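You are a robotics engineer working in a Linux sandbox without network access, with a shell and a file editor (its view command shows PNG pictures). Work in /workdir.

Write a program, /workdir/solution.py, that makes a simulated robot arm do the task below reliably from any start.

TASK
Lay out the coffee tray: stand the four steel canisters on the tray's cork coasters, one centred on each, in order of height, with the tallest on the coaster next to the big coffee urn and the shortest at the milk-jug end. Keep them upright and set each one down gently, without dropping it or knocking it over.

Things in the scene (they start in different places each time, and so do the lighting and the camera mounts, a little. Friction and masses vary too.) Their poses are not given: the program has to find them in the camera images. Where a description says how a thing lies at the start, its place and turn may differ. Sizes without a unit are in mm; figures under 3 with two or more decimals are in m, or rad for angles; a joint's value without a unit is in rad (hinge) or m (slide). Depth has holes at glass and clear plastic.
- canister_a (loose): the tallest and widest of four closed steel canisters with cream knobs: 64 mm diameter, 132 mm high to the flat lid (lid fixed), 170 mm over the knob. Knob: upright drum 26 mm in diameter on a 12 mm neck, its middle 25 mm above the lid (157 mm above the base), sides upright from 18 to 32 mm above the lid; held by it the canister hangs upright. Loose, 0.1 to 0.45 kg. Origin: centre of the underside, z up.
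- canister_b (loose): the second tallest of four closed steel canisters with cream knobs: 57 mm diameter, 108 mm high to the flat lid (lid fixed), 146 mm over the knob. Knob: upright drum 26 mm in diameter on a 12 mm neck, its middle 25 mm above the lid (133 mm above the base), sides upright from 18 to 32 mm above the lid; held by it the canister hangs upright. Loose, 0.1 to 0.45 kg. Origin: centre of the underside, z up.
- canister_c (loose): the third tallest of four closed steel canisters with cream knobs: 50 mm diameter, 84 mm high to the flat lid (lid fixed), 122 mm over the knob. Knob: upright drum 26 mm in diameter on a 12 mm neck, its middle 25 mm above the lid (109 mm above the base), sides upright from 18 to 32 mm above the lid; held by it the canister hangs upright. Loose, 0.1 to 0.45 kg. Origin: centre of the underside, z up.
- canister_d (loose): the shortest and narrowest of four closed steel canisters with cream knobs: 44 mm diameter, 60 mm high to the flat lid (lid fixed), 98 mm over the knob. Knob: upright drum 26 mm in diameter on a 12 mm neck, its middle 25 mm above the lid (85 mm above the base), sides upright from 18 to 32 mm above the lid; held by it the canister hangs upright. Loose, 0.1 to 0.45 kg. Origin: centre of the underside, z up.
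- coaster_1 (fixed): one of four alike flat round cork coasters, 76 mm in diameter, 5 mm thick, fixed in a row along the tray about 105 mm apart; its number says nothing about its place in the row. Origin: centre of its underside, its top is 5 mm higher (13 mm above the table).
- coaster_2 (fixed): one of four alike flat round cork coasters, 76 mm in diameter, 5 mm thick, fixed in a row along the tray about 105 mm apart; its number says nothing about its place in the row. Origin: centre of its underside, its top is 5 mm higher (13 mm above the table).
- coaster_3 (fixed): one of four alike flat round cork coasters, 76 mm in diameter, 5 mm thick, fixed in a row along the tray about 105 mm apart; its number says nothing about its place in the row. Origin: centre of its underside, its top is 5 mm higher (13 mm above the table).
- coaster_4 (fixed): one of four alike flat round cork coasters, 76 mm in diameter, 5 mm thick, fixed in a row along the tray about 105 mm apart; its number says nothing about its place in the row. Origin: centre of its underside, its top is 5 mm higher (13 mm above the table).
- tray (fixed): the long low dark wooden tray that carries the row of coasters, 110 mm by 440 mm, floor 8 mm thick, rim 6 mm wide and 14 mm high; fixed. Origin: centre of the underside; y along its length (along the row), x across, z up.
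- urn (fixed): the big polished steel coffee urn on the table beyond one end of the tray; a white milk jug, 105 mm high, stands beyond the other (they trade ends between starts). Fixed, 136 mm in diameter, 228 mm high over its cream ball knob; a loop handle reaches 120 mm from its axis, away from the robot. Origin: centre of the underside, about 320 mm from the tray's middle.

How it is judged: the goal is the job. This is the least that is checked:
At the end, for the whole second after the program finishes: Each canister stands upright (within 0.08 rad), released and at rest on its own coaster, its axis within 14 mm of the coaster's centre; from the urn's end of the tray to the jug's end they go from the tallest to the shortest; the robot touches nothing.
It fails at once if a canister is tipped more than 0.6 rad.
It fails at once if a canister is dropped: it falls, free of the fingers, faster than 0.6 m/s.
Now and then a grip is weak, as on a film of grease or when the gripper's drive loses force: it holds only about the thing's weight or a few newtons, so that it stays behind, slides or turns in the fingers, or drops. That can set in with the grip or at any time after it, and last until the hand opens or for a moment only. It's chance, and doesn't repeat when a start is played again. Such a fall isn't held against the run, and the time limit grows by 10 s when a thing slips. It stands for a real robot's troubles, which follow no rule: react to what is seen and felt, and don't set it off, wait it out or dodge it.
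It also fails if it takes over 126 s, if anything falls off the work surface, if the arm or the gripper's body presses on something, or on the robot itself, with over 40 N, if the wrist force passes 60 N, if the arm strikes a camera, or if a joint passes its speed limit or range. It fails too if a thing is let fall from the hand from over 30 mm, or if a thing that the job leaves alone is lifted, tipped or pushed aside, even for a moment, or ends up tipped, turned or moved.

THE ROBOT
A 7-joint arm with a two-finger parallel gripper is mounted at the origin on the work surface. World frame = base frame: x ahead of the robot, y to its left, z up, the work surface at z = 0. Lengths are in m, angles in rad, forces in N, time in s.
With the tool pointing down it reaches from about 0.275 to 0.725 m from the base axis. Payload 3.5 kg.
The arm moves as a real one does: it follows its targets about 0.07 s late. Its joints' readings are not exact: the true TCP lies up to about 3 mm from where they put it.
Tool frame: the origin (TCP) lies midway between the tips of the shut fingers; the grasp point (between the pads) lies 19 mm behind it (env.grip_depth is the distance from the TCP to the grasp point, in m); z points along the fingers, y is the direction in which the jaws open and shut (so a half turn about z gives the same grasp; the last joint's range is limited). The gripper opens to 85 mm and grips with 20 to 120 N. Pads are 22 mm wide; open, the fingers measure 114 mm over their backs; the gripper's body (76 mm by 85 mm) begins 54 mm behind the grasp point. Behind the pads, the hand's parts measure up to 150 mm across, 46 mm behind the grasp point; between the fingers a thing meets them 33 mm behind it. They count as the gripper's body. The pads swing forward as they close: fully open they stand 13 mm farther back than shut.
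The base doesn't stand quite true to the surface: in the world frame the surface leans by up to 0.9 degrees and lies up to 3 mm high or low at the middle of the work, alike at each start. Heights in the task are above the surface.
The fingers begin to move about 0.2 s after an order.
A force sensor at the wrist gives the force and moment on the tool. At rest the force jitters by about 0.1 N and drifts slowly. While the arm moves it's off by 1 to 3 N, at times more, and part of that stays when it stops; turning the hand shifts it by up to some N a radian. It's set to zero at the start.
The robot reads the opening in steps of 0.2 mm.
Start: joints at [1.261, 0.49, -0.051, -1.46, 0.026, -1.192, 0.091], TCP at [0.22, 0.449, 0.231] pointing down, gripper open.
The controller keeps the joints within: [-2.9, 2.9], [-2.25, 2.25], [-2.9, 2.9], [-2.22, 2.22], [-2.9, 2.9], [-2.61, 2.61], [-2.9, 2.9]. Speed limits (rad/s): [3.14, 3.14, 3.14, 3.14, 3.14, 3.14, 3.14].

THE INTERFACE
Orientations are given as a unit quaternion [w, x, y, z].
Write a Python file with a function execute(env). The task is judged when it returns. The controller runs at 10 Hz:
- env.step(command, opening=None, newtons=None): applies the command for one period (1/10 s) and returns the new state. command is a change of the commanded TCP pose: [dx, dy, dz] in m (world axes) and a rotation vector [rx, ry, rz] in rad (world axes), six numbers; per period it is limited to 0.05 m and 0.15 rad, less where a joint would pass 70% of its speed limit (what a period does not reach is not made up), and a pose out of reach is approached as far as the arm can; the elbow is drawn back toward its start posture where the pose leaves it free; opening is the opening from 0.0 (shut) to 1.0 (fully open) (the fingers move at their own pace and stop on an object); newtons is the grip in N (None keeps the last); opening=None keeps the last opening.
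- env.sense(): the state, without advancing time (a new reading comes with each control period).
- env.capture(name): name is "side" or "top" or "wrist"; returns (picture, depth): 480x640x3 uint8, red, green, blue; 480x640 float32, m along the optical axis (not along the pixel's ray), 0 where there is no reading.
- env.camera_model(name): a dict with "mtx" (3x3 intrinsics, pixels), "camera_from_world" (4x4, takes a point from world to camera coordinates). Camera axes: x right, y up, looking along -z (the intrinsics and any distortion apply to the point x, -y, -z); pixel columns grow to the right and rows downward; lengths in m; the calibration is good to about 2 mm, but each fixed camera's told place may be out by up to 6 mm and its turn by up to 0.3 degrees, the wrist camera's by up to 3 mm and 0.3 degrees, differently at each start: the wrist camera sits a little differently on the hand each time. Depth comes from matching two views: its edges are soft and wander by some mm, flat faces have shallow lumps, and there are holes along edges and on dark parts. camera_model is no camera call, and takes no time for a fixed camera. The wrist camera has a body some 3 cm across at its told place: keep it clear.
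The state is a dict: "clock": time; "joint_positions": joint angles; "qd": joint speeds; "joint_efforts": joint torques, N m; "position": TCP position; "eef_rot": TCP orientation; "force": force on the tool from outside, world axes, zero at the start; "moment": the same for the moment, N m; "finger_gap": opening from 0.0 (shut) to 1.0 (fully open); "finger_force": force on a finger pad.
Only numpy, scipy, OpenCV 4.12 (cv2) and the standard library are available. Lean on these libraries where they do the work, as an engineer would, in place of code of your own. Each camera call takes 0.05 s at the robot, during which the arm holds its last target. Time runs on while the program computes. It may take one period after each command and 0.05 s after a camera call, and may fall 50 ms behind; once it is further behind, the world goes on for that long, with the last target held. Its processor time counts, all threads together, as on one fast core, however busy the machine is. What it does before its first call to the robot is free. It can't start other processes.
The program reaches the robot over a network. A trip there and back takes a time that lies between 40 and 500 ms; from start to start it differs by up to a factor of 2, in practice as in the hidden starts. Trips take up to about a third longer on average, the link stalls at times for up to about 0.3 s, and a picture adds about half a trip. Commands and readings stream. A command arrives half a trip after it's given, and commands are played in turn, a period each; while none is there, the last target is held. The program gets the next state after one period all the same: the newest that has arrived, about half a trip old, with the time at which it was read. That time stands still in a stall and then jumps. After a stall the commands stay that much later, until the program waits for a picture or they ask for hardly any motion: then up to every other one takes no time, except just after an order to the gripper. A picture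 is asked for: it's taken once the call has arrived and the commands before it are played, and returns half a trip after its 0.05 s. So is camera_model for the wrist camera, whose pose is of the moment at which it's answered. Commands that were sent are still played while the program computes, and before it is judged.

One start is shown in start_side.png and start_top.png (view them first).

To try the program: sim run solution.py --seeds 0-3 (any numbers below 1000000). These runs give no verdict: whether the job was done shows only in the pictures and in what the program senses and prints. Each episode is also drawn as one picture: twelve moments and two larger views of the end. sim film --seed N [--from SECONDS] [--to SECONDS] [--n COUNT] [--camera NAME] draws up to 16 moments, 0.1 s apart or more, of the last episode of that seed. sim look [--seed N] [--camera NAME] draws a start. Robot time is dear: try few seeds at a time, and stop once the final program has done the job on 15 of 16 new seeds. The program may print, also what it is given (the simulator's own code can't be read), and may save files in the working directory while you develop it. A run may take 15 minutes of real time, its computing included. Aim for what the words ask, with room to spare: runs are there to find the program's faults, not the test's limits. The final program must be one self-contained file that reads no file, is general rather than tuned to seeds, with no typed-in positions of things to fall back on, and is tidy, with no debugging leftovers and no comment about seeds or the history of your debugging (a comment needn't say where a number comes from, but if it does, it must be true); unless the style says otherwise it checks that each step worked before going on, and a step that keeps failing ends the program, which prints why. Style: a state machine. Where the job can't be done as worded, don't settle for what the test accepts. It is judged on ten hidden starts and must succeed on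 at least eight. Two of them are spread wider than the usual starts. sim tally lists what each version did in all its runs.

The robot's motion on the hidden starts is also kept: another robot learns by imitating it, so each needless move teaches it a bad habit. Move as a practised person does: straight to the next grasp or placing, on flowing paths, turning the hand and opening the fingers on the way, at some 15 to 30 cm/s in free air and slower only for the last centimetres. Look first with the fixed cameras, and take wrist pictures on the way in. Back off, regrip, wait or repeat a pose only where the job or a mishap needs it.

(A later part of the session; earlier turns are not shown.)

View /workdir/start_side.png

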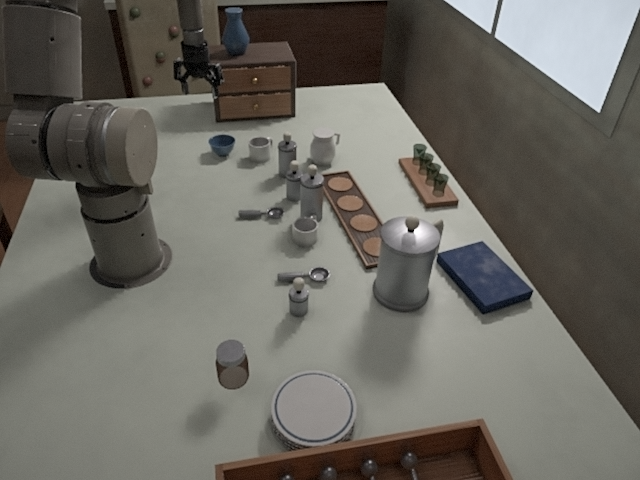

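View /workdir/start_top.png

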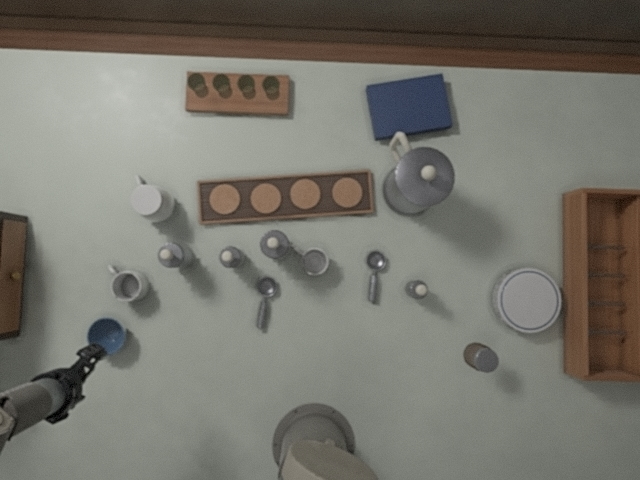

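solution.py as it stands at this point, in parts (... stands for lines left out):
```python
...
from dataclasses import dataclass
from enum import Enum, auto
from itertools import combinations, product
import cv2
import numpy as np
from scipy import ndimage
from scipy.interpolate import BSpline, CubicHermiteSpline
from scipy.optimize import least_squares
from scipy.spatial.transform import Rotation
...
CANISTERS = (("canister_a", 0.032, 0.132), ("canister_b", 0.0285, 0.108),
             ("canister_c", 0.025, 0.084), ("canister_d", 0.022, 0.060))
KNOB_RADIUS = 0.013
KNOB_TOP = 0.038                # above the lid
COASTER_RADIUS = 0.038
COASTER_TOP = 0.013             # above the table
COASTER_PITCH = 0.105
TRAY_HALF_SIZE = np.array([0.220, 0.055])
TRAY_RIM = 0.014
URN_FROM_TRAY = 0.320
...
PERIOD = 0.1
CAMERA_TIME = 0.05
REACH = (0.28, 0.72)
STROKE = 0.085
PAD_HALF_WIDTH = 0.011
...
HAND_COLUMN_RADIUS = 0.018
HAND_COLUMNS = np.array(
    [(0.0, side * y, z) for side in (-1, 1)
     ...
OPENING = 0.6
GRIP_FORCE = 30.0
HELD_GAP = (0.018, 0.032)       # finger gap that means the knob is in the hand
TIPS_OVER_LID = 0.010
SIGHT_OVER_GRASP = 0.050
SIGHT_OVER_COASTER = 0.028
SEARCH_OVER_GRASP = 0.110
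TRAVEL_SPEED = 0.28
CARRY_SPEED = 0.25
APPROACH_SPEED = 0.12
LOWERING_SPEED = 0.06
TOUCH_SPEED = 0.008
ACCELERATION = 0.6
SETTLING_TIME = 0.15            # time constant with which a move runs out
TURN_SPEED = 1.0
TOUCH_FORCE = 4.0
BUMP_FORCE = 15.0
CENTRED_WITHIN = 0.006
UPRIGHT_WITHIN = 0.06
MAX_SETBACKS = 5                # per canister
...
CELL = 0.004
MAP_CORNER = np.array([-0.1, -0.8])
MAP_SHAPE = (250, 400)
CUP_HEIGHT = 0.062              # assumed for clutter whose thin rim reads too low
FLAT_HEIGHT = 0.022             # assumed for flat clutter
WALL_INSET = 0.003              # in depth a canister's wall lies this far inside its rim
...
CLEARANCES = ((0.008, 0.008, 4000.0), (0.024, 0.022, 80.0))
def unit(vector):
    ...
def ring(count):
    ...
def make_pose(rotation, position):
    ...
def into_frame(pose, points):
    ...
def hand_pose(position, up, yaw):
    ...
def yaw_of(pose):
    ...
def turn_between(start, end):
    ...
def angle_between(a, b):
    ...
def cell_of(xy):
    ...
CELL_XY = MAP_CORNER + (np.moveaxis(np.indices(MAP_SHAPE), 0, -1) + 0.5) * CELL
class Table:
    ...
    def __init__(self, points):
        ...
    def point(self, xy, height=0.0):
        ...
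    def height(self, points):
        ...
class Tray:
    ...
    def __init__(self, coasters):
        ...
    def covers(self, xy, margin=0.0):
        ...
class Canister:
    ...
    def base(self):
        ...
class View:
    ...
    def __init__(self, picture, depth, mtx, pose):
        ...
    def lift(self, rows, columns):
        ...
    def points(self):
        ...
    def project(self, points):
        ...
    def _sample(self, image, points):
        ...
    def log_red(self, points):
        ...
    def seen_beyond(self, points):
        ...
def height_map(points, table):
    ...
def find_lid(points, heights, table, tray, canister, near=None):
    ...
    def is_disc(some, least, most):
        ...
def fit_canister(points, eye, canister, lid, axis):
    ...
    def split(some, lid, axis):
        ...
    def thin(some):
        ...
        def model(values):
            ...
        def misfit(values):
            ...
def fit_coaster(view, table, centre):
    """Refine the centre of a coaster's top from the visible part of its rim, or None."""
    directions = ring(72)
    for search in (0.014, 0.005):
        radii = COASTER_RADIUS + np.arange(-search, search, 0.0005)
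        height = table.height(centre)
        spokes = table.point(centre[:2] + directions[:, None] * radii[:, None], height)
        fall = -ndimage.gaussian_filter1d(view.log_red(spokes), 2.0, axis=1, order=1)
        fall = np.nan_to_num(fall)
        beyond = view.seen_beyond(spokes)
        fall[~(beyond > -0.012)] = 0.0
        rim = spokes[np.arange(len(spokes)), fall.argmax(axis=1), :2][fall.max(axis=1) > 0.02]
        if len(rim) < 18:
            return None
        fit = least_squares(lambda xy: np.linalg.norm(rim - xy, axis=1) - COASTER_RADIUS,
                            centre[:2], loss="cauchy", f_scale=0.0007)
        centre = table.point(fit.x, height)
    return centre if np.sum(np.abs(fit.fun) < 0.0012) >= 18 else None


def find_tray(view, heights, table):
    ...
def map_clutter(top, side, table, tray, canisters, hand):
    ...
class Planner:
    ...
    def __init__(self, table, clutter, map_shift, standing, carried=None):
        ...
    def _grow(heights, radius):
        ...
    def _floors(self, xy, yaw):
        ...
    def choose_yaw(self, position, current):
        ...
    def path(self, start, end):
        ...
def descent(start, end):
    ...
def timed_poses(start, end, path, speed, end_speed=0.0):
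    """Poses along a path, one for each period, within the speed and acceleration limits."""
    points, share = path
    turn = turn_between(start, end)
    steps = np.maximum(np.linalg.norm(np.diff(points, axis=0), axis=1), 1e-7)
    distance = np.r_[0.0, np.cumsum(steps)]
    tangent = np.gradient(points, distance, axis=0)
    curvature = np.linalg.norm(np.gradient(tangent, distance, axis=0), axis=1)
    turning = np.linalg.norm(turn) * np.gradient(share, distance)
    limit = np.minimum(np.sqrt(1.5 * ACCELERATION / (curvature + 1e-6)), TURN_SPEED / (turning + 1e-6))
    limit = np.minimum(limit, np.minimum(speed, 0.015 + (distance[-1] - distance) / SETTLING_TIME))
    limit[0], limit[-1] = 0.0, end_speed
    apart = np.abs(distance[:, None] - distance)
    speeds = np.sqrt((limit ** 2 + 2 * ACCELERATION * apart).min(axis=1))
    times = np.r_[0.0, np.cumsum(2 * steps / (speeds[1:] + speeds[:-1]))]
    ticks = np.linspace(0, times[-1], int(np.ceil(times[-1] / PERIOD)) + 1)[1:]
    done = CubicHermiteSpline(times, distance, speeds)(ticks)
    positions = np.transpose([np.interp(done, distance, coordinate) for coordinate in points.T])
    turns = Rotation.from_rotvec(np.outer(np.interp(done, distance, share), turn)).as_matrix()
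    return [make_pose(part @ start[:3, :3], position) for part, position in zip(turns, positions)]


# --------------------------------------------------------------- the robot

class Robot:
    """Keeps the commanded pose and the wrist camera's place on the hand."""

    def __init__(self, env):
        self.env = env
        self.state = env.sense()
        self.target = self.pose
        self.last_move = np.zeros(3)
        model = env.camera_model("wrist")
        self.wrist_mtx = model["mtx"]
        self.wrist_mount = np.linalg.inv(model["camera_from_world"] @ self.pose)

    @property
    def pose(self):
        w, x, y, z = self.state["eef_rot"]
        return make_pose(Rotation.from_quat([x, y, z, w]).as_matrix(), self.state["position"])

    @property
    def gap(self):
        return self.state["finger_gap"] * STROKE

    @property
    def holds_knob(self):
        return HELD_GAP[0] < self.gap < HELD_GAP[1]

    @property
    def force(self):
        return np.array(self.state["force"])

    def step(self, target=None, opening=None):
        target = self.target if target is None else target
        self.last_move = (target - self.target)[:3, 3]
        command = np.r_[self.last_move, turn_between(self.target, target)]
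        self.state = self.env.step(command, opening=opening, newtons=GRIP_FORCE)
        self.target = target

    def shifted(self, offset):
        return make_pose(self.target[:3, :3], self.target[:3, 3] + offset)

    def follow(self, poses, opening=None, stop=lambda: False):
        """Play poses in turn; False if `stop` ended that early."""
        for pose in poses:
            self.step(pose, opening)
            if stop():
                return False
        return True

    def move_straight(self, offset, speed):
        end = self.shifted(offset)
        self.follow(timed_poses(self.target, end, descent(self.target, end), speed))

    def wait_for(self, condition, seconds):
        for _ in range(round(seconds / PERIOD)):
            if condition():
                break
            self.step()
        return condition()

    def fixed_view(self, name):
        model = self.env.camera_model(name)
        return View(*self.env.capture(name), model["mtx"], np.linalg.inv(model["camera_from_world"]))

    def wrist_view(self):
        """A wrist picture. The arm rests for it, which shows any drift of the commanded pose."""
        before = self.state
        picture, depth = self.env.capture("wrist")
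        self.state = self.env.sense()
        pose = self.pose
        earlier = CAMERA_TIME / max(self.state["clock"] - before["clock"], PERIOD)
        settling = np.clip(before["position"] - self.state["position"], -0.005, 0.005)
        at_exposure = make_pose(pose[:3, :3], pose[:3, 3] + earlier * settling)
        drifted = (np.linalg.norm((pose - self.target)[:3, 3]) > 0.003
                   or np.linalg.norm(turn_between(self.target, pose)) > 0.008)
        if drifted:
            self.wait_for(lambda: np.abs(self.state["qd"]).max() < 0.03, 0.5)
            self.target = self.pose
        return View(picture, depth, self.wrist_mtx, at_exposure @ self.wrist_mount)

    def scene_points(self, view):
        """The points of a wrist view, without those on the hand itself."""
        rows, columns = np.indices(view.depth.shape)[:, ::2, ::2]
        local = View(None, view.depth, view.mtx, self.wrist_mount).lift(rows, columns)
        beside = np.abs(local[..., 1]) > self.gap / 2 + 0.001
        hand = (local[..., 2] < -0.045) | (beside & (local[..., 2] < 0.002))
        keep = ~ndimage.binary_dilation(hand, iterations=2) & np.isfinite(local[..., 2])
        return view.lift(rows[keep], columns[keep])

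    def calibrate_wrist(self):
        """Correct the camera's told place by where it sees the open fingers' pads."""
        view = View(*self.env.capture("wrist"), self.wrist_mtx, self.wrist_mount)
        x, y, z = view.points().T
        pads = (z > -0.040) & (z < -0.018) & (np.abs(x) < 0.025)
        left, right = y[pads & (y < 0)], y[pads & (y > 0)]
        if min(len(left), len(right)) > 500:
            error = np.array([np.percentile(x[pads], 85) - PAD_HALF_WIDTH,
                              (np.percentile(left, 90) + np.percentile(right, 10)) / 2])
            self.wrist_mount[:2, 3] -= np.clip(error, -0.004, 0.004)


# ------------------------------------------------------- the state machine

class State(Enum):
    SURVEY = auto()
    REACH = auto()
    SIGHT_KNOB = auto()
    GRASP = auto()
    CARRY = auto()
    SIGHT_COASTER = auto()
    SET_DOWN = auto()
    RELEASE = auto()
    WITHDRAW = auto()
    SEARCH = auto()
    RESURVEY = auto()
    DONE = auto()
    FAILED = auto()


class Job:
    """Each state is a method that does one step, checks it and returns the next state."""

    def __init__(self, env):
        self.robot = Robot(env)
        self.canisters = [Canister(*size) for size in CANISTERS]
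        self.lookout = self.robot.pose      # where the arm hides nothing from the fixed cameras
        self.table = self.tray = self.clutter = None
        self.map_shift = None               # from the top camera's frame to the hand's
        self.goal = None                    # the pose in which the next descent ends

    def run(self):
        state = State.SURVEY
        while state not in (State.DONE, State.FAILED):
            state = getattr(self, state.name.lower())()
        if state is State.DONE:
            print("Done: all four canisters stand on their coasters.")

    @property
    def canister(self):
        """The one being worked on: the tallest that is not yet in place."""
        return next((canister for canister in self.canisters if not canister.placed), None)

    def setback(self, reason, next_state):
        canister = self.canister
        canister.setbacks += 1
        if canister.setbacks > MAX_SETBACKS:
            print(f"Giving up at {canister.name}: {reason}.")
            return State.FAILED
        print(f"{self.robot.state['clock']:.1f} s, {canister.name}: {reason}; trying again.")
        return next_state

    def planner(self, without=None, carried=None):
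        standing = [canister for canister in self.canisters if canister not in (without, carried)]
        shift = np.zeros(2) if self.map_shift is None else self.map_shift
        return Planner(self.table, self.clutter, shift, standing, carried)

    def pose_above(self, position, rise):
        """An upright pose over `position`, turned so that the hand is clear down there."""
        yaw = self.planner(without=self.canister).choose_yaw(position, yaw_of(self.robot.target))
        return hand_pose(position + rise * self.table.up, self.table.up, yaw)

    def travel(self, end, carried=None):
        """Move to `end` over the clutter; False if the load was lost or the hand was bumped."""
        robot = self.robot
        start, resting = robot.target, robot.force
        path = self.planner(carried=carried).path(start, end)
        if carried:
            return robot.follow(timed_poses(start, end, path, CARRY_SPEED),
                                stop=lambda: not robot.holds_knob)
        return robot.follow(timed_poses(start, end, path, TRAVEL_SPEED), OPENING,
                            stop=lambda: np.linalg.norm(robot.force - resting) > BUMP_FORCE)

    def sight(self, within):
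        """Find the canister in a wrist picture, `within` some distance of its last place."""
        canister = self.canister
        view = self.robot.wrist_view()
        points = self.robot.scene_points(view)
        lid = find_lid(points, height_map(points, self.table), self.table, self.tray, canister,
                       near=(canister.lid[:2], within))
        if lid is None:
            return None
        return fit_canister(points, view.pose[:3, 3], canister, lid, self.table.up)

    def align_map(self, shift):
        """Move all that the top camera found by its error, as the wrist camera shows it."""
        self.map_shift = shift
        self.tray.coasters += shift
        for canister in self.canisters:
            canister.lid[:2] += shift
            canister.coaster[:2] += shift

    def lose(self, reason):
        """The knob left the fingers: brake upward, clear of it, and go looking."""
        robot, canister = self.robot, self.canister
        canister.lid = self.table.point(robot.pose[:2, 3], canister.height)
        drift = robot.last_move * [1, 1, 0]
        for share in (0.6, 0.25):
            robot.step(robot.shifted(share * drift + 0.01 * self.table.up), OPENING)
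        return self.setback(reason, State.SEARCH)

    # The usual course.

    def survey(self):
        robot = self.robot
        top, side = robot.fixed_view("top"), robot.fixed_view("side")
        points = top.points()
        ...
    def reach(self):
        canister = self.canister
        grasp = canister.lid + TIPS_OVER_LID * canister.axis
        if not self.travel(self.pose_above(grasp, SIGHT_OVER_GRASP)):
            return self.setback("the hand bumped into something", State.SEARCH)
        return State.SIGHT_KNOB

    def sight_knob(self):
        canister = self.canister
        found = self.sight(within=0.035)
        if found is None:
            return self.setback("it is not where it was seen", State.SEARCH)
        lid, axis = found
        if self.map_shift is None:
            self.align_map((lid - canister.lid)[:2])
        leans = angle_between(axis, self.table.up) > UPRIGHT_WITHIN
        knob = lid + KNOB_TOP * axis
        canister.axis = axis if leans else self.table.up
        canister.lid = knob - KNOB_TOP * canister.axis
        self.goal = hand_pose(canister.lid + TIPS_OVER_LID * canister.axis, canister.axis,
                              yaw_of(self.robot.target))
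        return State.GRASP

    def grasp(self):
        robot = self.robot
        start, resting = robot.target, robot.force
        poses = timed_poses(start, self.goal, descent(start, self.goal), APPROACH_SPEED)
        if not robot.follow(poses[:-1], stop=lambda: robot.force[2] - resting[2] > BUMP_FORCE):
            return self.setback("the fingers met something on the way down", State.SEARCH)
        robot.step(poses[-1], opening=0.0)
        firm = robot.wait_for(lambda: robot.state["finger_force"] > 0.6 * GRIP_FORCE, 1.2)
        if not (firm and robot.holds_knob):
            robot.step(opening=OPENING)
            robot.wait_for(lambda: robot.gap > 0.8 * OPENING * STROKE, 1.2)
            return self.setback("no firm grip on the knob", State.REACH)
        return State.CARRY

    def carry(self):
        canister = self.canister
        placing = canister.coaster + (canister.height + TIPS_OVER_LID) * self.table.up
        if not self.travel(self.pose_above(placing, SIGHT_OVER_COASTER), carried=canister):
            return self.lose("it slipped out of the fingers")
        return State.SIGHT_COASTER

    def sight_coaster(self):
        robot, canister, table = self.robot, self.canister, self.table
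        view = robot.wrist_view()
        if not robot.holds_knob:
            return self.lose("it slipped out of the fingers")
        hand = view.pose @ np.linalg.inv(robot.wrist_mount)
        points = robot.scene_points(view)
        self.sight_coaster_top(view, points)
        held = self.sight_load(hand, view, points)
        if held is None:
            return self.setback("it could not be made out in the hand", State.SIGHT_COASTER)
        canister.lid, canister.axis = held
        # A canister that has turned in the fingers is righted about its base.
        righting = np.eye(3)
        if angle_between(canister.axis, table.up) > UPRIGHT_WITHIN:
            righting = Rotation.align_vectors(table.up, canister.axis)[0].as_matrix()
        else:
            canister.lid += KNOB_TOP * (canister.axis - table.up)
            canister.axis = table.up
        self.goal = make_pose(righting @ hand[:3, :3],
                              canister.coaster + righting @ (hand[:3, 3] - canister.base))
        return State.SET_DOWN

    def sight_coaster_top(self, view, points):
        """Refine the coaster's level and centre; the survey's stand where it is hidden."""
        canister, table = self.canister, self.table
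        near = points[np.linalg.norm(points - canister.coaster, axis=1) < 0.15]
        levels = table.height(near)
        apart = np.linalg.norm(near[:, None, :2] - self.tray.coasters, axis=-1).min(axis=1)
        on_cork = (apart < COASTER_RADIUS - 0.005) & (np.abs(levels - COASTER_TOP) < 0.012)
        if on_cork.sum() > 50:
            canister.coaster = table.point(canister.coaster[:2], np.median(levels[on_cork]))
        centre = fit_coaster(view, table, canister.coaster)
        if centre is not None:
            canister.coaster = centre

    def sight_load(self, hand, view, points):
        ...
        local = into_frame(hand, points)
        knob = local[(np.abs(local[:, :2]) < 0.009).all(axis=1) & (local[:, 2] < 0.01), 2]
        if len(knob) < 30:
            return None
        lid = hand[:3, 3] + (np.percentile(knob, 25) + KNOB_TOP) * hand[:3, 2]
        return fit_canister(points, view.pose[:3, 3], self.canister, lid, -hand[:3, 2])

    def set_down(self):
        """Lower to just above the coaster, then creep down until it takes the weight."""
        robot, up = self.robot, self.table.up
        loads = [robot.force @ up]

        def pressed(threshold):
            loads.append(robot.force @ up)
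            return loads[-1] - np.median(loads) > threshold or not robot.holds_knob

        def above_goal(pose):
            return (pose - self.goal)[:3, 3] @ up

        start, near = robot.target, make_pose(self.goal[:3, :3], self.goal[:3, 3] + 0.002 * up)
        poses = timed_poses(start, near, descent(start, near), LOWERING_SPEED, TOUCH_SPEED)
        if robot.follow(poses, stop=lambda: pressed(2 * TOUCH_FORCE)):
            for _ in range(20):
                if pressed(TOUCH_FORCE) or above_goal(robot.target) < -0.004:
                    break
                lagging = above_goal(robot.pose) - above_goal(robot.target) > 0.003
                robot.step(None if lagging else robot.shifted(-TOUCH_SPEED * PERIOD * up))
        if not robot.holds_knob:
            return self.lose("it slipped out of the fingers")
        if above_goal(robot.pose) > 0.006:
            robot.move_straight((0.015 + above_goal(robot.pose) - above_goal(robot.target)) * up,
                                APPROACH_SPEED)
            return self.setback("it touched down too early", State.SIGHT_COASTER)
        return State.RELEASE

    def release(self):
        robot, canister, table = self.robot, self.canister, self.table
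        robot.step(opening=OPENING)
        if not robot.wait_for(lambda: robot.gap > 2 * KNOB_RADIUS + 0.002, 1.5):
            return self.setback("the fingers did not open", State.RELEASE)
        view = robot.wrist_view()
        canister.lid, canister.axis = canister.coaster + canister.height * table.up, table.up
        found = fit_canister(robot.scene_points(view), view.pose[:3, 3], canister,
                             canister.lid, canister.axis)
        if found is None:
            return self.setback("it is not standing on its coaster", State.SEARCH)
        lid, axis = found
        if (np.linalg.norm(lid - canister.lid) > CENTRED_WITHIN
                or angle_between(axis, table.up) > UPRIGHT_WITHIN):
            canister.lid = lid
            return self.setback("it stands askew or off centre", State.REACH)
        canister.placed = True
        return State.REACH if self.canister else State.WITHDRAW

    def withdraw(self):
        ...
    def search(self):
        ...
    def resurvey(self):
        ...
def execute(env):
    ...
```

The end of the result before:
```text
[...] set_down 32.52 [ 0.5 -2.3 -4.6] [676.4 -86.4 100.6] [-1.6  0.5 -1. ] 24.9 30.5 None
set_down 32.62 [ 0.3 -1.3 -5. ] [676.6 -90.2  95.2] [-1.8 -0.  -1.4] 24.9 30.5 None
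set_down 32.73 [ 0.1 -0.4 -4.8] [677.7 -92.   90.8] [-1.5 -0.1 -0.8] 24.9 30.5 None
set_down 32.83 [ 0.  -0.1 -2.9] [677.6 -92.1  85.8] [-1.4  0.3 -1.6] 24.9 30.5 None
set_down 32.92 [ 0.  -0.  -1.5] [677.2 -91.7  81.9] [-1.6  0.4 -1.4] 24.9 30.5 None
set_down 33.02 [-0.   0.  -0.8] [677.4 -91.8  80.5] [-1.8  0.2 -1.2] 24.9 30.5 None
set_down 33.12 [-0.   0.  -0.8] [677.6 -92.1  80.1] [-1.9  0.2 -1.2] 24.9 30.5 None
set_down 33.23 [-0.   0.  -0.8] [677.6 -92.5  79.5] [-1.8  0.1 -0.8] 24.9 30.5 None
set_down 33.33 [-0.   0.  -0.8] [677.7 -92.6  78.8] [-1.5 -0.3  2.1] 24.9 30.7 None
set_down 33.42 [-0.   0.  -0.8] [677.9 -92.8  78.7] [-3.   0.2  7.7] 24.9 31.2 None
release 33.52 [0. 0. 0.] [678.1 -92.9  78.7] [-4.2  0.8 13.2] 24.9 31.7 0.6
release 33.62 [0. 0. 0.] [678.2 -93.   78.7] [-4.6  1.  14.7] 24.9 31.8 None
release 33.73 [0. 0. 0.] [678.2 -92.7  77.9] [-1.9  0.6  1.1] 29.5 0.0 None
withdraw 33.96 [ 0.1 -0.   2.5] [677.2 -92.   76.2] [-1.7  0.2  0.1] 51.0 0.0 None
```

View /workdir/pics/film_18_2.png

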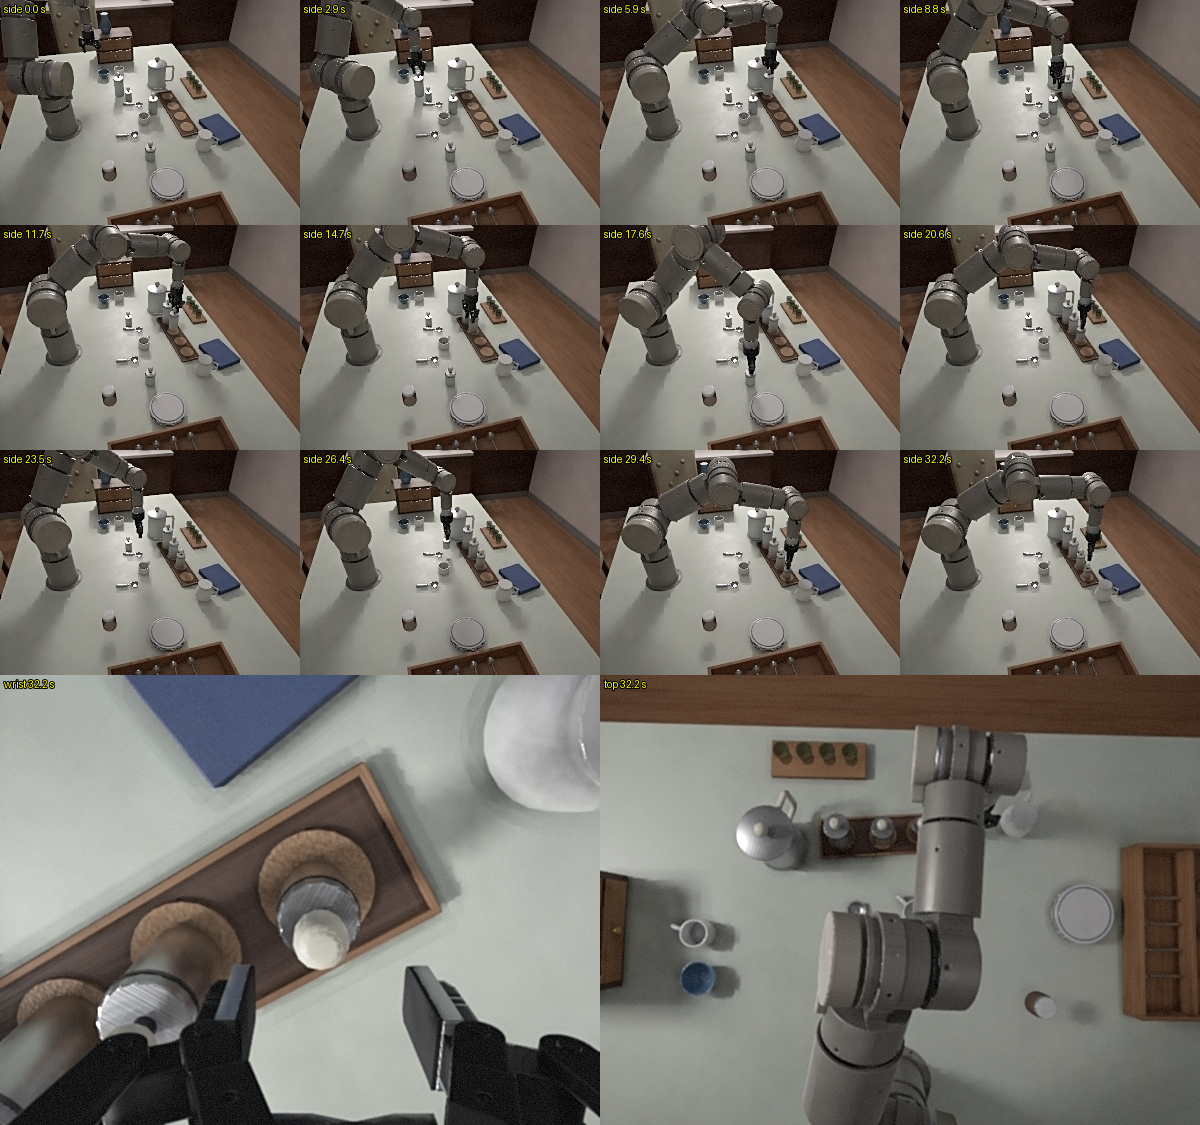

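```bash
cd /workdir; python3 - <<'E'
s=open('solution.py').read()
def rep(a,b):
    global s
    assert s.count(a)==1,a
    s=s.replace(a,b)
a=s.index('    def scene_points');b=s.index('    def calibrate_wrist')
s=s[:a]+'''    def scene_points(self, view, between_fingers=False):
        """The points of a wrist view, without the hand and its soft edges.

        What lies above the fingertips is kept only if wanted, and only between the pads.
        """
        rows, columns = np.indices(view.depth.shape)[:, ::2, ::2]
        local = View(None, view.depth, view.mtx, self.wrist_mount).lift(rows, columns)
        hand = local[..., 2] < 0.002
        if between_fingers:
            hand &= (local[..., 2] < -0.045) | (np.abs(local[..., 1]) > self.gap / 2 + 0.001)
        hand = ndimage.binary_dilation(hand, iterations=2 if between_fingers else 4)
        keep = ~hand & np.isfinite(local[..., 2])
        return view.lift(rows[keep], columns[keep])

'''+s[b:]
rep("    for search in (0.014, 0.005):","    for search, scatter in ((0.016, 0.003), (0.005, 0.0007)):")
rep('f_scale=0.0007)','f_scale=scatter)')
a=s.index('    def travel');b=s.index('    def sight(self')
s=s[:a]+'''    def travel(self, end, carried=None):
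        """Move to `end` over the clutter; False if the load was lost or the hand was bumped."""
        robot = self.robot
        start, bump = robot.target, np.linalg.norm(robot.force) + BUMP_FORCE
        poses = timed_poses(start, end, self.planner(carried=carried).path(start, end),
                            CARRY_SPEED if carried else TRAVEL_SPEED)
        return robot.follow(poses, None if carried else OPENING,
                            stop=lambda: np.linalg.norm(robot.force) > bump
                            or (carried and not robot.holds_knob))

    def back_off(self):
        """Take the pressure off whatever was touched and rise clear of it."""
        robot = self.robot
        robot.step(robot.shifted((robot.pose - robot.target)[:3, 3]))
        robot.move_straight(0.02 * self.table.up, APPROACH_SPEED)

'''+s[b:]
a=s.index('    def align_map');b=s.index('    # The usual course.')
s=s[:a]+'''    def shift_coasters(self, shift):
        self.tray.coasters += shift[:2]
        for canister in self.canisters:
            if not canister.placed:
                canister.coaster = canister.coaster + shift

    def align_map(self, shift):
        """Move all that the top camera found by its error, as the wrist camera shows it."""
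        self.map_shift = shift[:2]
        self.shift_coasters(shift)
        for canister in self.canisters:
            canister.lid = canister.lid + shift

    def lose(self):
        """The knob has left the fingers: brake, rising clear of it, and look for it."""
        robot, canister = self.robot, self.canister
        here = robot.pose[:2, 3]
        if np.linalg.norm(here - canister.lid[:2]) > 0.015:
            canister.lid = self.table.point(here, canister.height)
            next_state = State.SEARCH
        else:
            next_state = State.REACH
        drift = robot.last_move * [1, 1, 0]
        for share in (0.6, 0.25):
            robot.step(robot.shifted(share * drift + 0.008 * self.table.up), OPENING)
        return self.setback("it slipped out of the fingers", next_state)

'''+s[b:]
s=s.replace('self.lose("it slipped out of the fingers")','self.lose()')
rep("self.align_map((lid - canister.lid)[:2])","self.align_map(lid - canister.lid)")
rep('''            return self.setback("the hand bumped into something", State.SEARCH)''','''            self.back_off()
            return self.setback("the hand bumped into something", State.SEARCH)''')
rep('''poses[:-1], stop=lambda: robot.force[2] - resting[2] > BUMP_FORCE):
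''','''poses[:-2], stop=lambda: robot.force[2] - resting[2] > BUMP_FORCE):
            self.back_off()
''')
rep("robot.step(poses[-1], opening=0.0)","robot.follow(poses[-2:], opening=0.0)")
a=s.index('        if not self.travel(self.pose_above(placing');b=s.index('        # A canister that has turned')
s=s[:a]+'''        if self.travel(self.pose_above(placing, SIGHT_OVER_COASTER), carried=canister):
            return State.SIGHT_COASTER
        if not self.robot.holds_knob:
            return self.lose()
        self.back_off()
        return self.setback("it bumped into something", State.CARRY)

    def sight_coaster(self):
        robot, canister, table = self.robot, self.canister, self.table
        view = robot.wrist_view()
        hand = view.pose @ np.linalg.inv(robot.wrist_mount)
        points = robot.scene_points(view, between_fingers=True)
        held = self.find_load(hand, view, points) if robot.holds_knob else None
        if held is None:
            return self.lose()
        canister.lid, canister.axis = held
        self.shift_coasters(self.find_coaster(view, points) - canister.coaster)
'''+s[b:]
a=s.index('    def sight_coaster_top');b=s.index('    def set_down')
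s=s[:a]+s[b:]
rep('''    def shift_coasters(''','''    def find_coaster(self, view, points):
        """The top of the canister's coaster; the earlier estimate stands where it is hidden."""
        table, centre = self.table, self.canister.coaster
        near = points[np.linalg.norm(points - centre, axis=1) < 0.15]
        levels = table.height(near)
        apart = np.linalg.norm(near[:, None, :2] - self.tray.coasters, axis=-1).min(axis=1)
        on_cork = (apart < COASTER_RADIUS - 0.005) & (np.abs(levels - table.height(centre)) < 0.012)
        if on_cork.sum() > 50:
            centre = table.point(centre[:2], np.median(levels[on_cork]))
        refined = fit_coaster(view, table, centre)
        return centre if refined is None else refined

    def find_load(self, hand, view, points):
        """Lid centre and axis of the canister in the hand, however far it has slid, or None."""
        local = into_frame(hand, points)
        knob = local[(np.abs(local[:, :2]) < 0.009).all(axis=1) & (local[:, 2] < 0.005), 2]
        if len(knob) < 100:
            return None
        hanging = hand[:3, 3] + (np.percentile(knob, 25) + KNOB_TOP) * hand[:3, 2], -hand[:3, 2]
        return fit_canister(points, view.pose[:3, 3], self.canister, *hanging) or hanging

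    def shift_coasters(''')
rep('''            robot.move_straight((0.015 + above_goal(robot.pose) - above_goal(robot.target)) * up,
                                APPROACH_SPEED)
''','''            self.back_off()
''')
rep('''        robot.step(opening=OPENING)
        if not robot.wait_for(lambda: robot.gap > 2''','''        pressed_in = np.clip((robot.pose - robot.target)[:3, 3] @ table.up, 0.0, 0.003)
        robot.step(robot.shifted(0.7 * pressed_in * table.up), OPENING)
        if not robot.wait_for(lambda: robot.gap > 2''')
rep('''        found = fit_canister(robot.scene_points(view), view.pose[:3, 3], canister,
                             canister.lid, canister.axis)''','''        found = fit_canister(robot.scene_points(view, between_fingers=True), view.pose[:3, 3],
                             canister, canister.lid, canister.axis)''')
open('solution.py','w').write(s)
E
sh mkdbg.sh
python3 - <<'E'
s=open('/workdir/dbg.py').read()
s=s.replace("""            r=env.step(c,**k); log""","""            key=(cur[0],j.canister.name[-1] if j.canister else '')
            cnt[key]=cnt.get(key,0)+1
            if inj.get(key)==cnt[key]: k['opening']=0.45; print('INJECT',key)
            if key==('grasp','d') and cnt[key]==3: c=np.array(c)+[0,0,0,0,0,0]
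            if key==('set_down','d') and cnt[key] in(3,4): c=np.array(c)+[0.005,0,0,0,0,0]
            r=env.step(c,**k); log""").replace("    fits=[]\n","    fits=[];cnt={};inj={('carry','a'):1,('carry','b'):7,('set_down','c'):3}\n")
open('/workdir/inj.py','w').write(s)
import pickle,numpy as np
log=pickle.load(open('/workdir/data/r_4ef21c.pkl','rb'))[0]
s=max((l[3] for l in log),key=lambda s:np.hypot(*s['position'][:2]));print(s['position'],s['joint_positions'])
q=np.array([l[3]['joint_positions'] for l in log]);print(q.min(0),q.max(0))
E
sim run inj.py --seeds 5
```

```text
[ 0.65273619 -0.1896669   0.17902726] [-0.23148726  0.96858562  0.10475179 -0.70333032 -0.09134999 -1.48516707
 -0.18037341]
[-0.3252034   0.32161663 -0.37538977 -1.82513883 -0.14871281 -1.49372326
 -0.68080203] [ 1.26157698  0.96858562  0.18028397 -0.70333032  0.18623914 -0.77268845
  0.91269072]
seed 5: ran (20.92 s, 0.28 s of it while the program computed)
  peaks (forces smoothed over 0.04 s; joint_speed as a share of its limit): {'wrist_N': 11.57, 'joint_speed': 0.31}
  printed:
    INJECT ('carry', 'a')
    5.7 s, canister_a: it slipped out of the fingers; trying again.
       touch -0.8 mm, F 7.2, t 11.7
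       release a d=[ 0.2 -0.3 -0.3] tilt=0.007 tool [  1.2   0.7 -29.5]
    INJECT ('carry', 'b')
    16.3 s, canister_b: it slipped out of the fingers; trying again.
    Giving up: canister_b is not standing upright anywhere in view.
    2f9d24 weak: [(5.5, 0.0, 32.0), (5.6, 0.0, 38.2), (5.7, 0.0, 38.2), (16.0, 13.0, 25.3), (16.1, 0.0, 37.4), (16.2, 0.0, 38.2), (16.3, 0.0, 38.2)] Fmax {'set_down': 7, 'grasp': 4, 'sight_knob': 1, 'search': 2, 'carry': 6, 'resurvey': 3, 'release': 12, 'reach': 2}
seed 5 drawn, picture: /workdir/pics/film_19_5.png
1 run
```

```bash
cd /workdir; sim film --seed 5 --from 15.6 --to 17.8 --n 12 --camera side; python3 an.py 2f9d24 15 18 | tail -32
```

View /workdir/pics/film_19_5.png

```text
picture: /workdir/pics/part_1_5.png
sight_coaster canister_a lid-table-H 43.7 [-16.7  -3.8  -3.7]
release canister_a lid-table-H 12.5 [-16.4  -3.8  -3.4]
sight_knob canister_b lid-table-H 0.2 [-18.3  -5.1  -1.3]
grasp 15.02 [0. 0. 0.] [413.  129.6 117.2] [ 0.5 -0.2  0.5] 29.1 0.0 None
grasp 15.12 [0. 0. 0.] [412.9 129.7 117.3] [0.2 0.9 3.6] 24.9 30.8 None
carry 15.22 [ 0.1 -0.   2.9] [412.8 129.6 117.3] [0.2 1.3 5.9] 24.9 31.0 None
carry 15.26 [ 1.  -0.   8.8] [412.5 129.5 117.4] [0.7 0.8 0.5] 24.9 30.5 None
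carry 15.42 [ 5.7 -0.2 12.9] [411.9 129.1 126. ] [ 0.  -0.6 -2. ] 24.9 30.3 None
carry 15.52 [13.5 -0.4  9.4] [415.  130.1 133.4] [-0.5  0.5 -5.6] 24.9 30.2 None
carry 15.62 [21.5 -0.7  5.5] [424.  128.9 146.6] [-0.2 -0.1 -2. ] 24.9 30.2 None
carry 15.72 [24.6 -0.8  3. ] [442.5 129.3 156.5] [-0.3  0.2 -1.5] 24.9 30.3 None
carry 15.82 [24.6 -0.8  2.7] [465.9 128.6 160.4] [ 0.1 -1.1 -2.5] 24.9 30.3 0.45
carry 15.92 [22.7 -0.8  2.7] [490.5 127.5 162. ] [-0.4 -0.4 -3. ] 24.9 30.2 None
carry 16.02 [17.  -0.6  0.6] [514.2 126.4 164. ] [ 0.9 -0.4 -2.8] 25.3 13.0 None
carry 16.11 [10.9 -0.4 -2.3] [533.8 125.6 166. ] [ 1.3 -0.7  0.6] 37.4 0.0 None
carry 16.22 [ 6.6 -0.2  8. ] [549.6 125.1 165.2] [ 1.3 -0.7  0.2] 38.2 0.0 0.6
carry 16.32 [ 2.8 -0.1  8. ] [556.1 124.5 164.6] [ 0.5 -0.6 -2.1] 38.2 0.0 0.6
search 16.42 [-1.3  0.   2.2] [562.  124.4 174.1] [ 1.5 -0.8  1.2] 38.8 0.0 0.6
search 16.51 [-3.8  0.   6.7] [564.1 124.7 180.1] [ 1.6 -0.4  1. ] 50.4 0.0 0.6
search 16.62 [-6.4  0.1 11.1] [561.3 124.7 184. ] [ 0.8 -0.  -1.2] 51.0 0.0 0.6
search 16.72 [-7.7  0.1 13.3] [555.8 123.9 192.6] [ 0.9 -0.5 -0.8] 51.0 0.0 0.6
search 16.82 [-5.3  0.1  9.2] [549.  124.9 206.1] [ 0.2 -0.1  0.5] 51.0 0.0 0.6
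search 16.92 [-3.   0.   5.2] [542.8 124.9 219.9] [ 0.9 -0.6  1.2] 51.0 0.0 0.6
search 17.02 [-1.6  0.   2.8] [538.6 125.1 227.1] [ 0.8 -0.   1.3] 51.0 0.0 0.6
search 17.12 [-0.8  0.   1.4] [535.8 125.  229.5] [ 0.7 -0.4  0.3] 51.0 0.0 0.6
resurvey 17.38 [-2.1  2.1 -0. ] [533.9 124.4 231.2] [ 1.2 -0.1  0.2] 51.0 0.0 0.6
resurvey 17.48 [-6.3  6.4 -0.1] [531.4 126.1 230.8] [ 1.3 -1.1  0.1] 51.0 0.0 0.6
resurvey 17.58 [-10.5  10.6  -0.2] [525.5 133.4 230.6] [ 1.4 -0.6  0.3] 51.0 0.0 0.6
resurvey 17.68 [-14.7  14.8  -0.3] [515.  144.  230.8] [ 0.8 -0.8 -0.7] 51.0 0.0 0.6
resurvey 17.78 [-18.6  18.8  -0.4] [500.4 158.9 230.9] [ 1.7  0.1 -0.7] 51.0 0.0 0.6
resurvey 17.88 [-19.6  19.8  -0.4] [481.9 177.7 230.7] [ 1.3 -1.  -0.7] 51.0 0.0 0.6
resurvey 17.98 [-19.6  19.8  -0.4] [461.9 197.6 230.7] [ 1.  -0.  -0.8] 51.0 0.0 0.6
```

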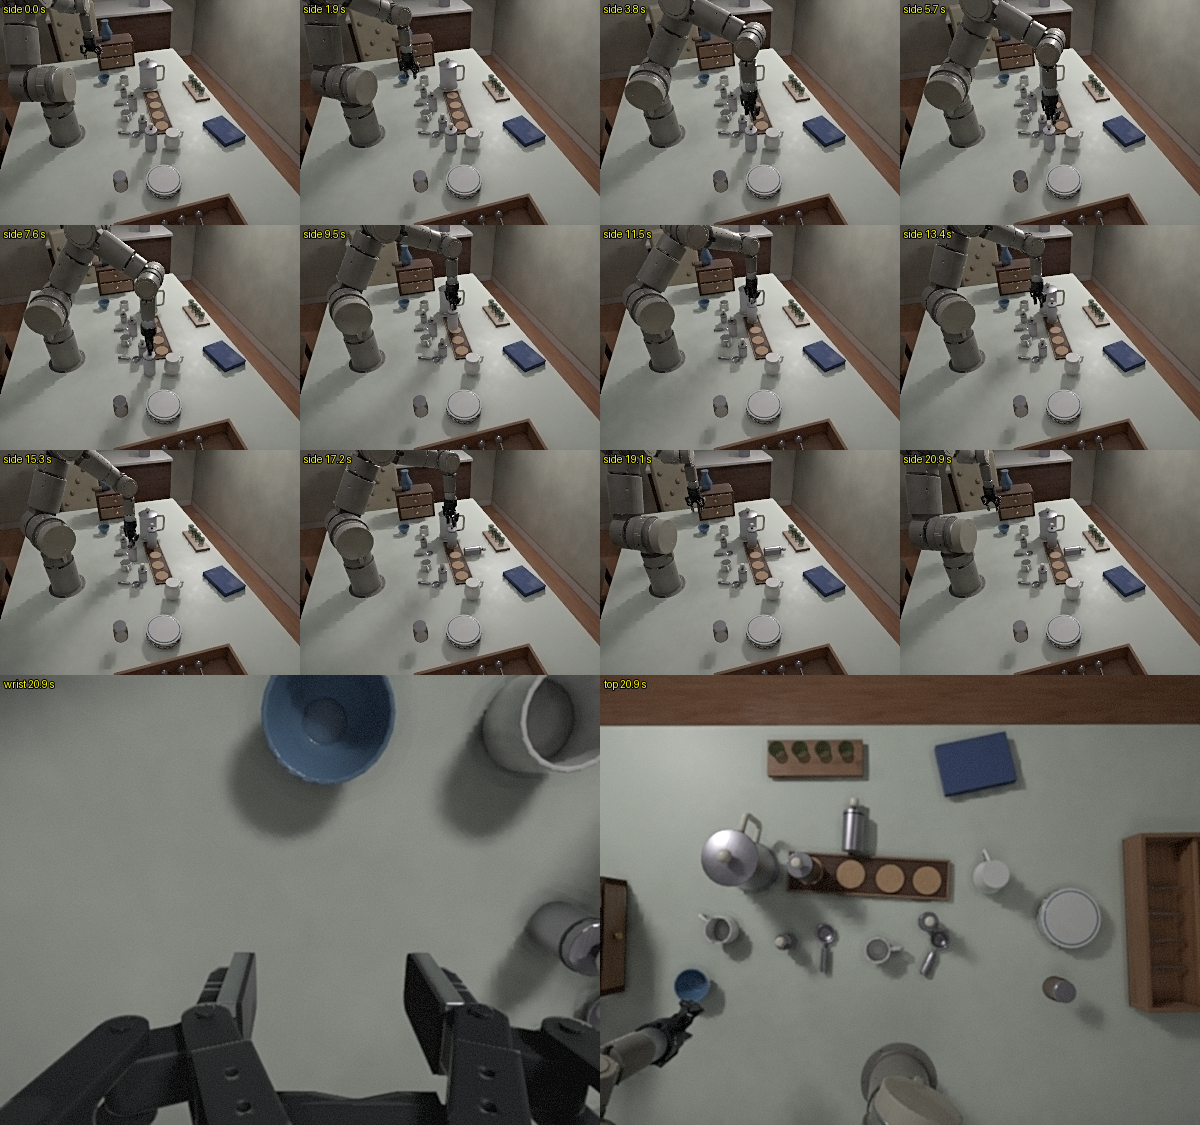

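```bash
cd /workdir; sed -i "s/inj={.*}/inj={('carry','a'):3,('set_down','c'):2}/" inj.py; sim run inj.py --seeds 6; sim run dbg.py --seeds 7-12 | grep -v -E "touch|drawn|printed"
```

```text
seed 6: ran (41.78 s, 0.53 s of it while the program computed)
  peaks (forces smoothed over 0.04 s; joint_speed as a share of its limit): {'wrist_N': 19.52, 'joint_speed': 0.36}
  printed:
    INJECT ('carry', 'a')
    4.7 s, canister_a: it slipped out of the fingers; trying again.
       touch -0.7 mm, F 7.0, t 11.5
       release a d=[ 0.2 -0.3 -0.3] tilt=0.011 tool [  0.7   1.  -30.2]
       touch -0.6 mm, F 7.6, t 17.8
       release b d=[-1.1  0.1 -0.4] tilt=0.014 tool [ -0.9   0.4 -29.4]
    INJECT ('set_down', 'c')
    24.5 s, canister_c: it slipped out of the fingers; trying again.
       touch 5.8 mm, F -1.3, t 24.5
       touch -0.8 mm, F 3.0, t 28.6
       release c d=[0.  1.  0.1] tilt=0.015 tool [  0.4   0.1 -28.3]
       touch -0.7 mm, F 9.0, t 34.9
       release d d=[11.   1.9 -0.5] tilt=0.025 tool [  1.9  -0.4 -28.7]
    35.3 s, canister_d: it stands askew or off centre; trying again.
       touch 0.0 mm, F 3.9, t 39.1
       release d d=[-0.3  1.1  0.6] tilt=0.024 tool [  0.4   0.5 -27.9]
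    Done: all four canisters stand on their coasters.
    acc56b weak: [(4.4, 0.0, 29.5), (4.5, 0.0, 38.2), (4.6, 0.0, 38.2), (4.7, 0.0, 38.2), (24.2, 0.0, 29.5), (24.3, 0.0, 38.2), (24.4, 0.0, 38.2), (24.5, 0.0, 38.2)] Fmax {'release': 19, 'withdraw': 2, 'grasp': 6, 'set_down': 9, 'search': 1, 'carry': 8, 'reach': 3}
seed 6 drawn, picture: /workdir/pics/film_20_6.png
1 run
seed 7: ran (33.55 s, 0.41 s of it while the program computed)
  peaks (forces smoothed over 0.04 s; joint_speed as a share of its limit): {'wrist_N': 15.51, 'joint_speed': 0.37}
       release a d=[1.  0.4 0.2] tilt=0.010 tool [  2.4  -0.2 -31.1]
       release b d=[ 0.7 -1.7 -0.2] tilt=0.019 tool [  1.5   2.9 -29.3]
       release c d=[ 0.2 -0.4  0.4] tilt=0.006 tool [  1.4   0.1 -29.2]
       release d d=[0.9 0.4 0.4] tilt=0.003 tool [  1.5  -0.8 -30. ]
    Done: all four canisters stand on their coasters.
    44aed1 weak: [] Fmax {'release': 16, 'grasp': 9, 'reach': 2, 'carry': 8, 'withdraw': 2, 'sight_knob': 0, 'set_down': 10}
seed 8: ran (34.43 s, 0.4 s of it while the program computed)
  peaks (forces smoothed over 0.04 s; joint_speed as a share of its limit): {'wrist_N': 16.73, 'joint_speed': 0.33}
       release a d=[-0.6  0.4 -1.1] tilt=0.007 tool [  1.3  -1.2 -29.2]
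       release b d=[-0.5  0.2 -1.4] tilt=0.008 tool [ -0.5  -0.3 -29.3]
       release c d=[ 1.   0.9 -0.1] tilt=0.009 tool [  0.3  -0.6 -29.8]
       release d d=[1.5 0.7 0.7] tilt=0.009 tool [  1.6  -0.8 -30.5]
    Done: all four canisters stand on their coasters.
    6b201a weak: [] Fmax {'carry': 9, 'release': 16, 'grasp': 6, 'set_down': 9, 'reach': 5, 'withdraw': 3}
seed 9: ran (32.47 s, 0.46 s of it while the program computed)
  peaks (forces smoothed over 0.04 s; joint_speed as a share of its limit): {'wrist_N': 14.31, 'joint_speed': 0.36}
       release a d=[-0.1  0.6  1.1] tilt=0.008 tool [  0.3  -0.3 -30.7]
       release b d=[1.4 0.9 1.6] tilt=0.010 tool [  0.1  -0.2 -30.4]
       release c d=[0.3 0.7 1.6] tilt=0.011 tool [  0.1  -0.2 -30.3]
       release d d=[1.8 1.1 1.8] tilt=0.011 tool [  1.9  -1.  -31.1]
    Done: all four canisters stand on their coasters.
    acae51 weak: [] Fmax {'set_down': 9, 'withdraw': 2, 'release': 14, 'reach': 3, 'carry': 6, 'grasp': 4}
seed 10: ran (32.18 s, 0.42 s of it while the program computed)
  peaks (forces smoothed over 0.04 s; joint_speed as a share of its limit): {'wrist_N': 13.8, 'joint_speed': 0.31}
       release a d=[0.  0.3 0.4] tilt=0.007 tool [  2.   -0.3 -30.1]
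       release b d=[ 0.4 -0.   0.5] tilt=0.008 tool [  1.6   0.  -29.8]
       release c d=[ 0.6 -0.1  0.6] tilt=0.004 tool [  1.4  -0.7 -28.6]
       release d d=[0.5 0.  0.6] tilt=0.006 tool [  0.8   0.  -28.9]
    Done: all four canisters stand on their coasters.
    a63e7f weak: [] Fmax {'withdraw': 2, 'grasp': 5, 'carry': 6, 'set_down': 6, 'reach': 4, 'release': 13}
seed 11: ran (30.47 s, 0.37 s of it while the program computed)
  peaks (forces smoothed over 0.04 s; joint_speed as a share of its limit): {'wrist_N': 15.28, 'joint_speed': 0.27}
       release a d=[-0.3 -1.1  0. ] tilt=0.009 tool [ -0.2   1.3 -29.8]
       release b d=[ 0.9 -1.1  0.1] tilt=0.018 tool [ -0.1   2.2 -29.7]
       release c d=[ 1.  -1.1  0.5] tilt=0.018 tool [ -0.4   1.8 -29.5]
       release d d=[ 0.9 -0.2  0.2] tilt=0.021 tool [  0.4   1.2 -29.9]
    Done: all four canisters stand on their coasters.
    1d9c00 weak: [] Fmax {'reach': 2, 'release': 15, 'carry': 10, 'set_down': 9, 'grasp': 6, 'withdraw': 1}
seed 12: ran (32.42 s, 0.28 s of it while the program computed)
  peaks (forces smoothed over 0.04 s; joint_speed as a share of its limit): {'wrist_N': 12.97, 'joint_speed': 0.34}
       release a d=[-0.6  0.7 -0.2] tilt=0.003 tool [  0.3  -1.  -29.3]
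       release b d=[-0.2  0.1  0.3] tilt=0.003 tool [  1.   -0.4 -28.3]
       release c d=[-0.7 -0.1 -0. ] tilt=0.009 tool [  0.5  -0.3 -27.9]
       release d d=[-0.3  0.2  0.3] tilt=0.015 tool [  0.4   0.7 -28.4]
    Done: all four canisters stand on their coasters.
    62ab18 weak: [] Fmax {'carry': 7, 'release': 15, 'withdraw': 1, 'sight_knob': 1, 'reach': 3, 'grasp': 6, 'set_down': 8}
6 run
```

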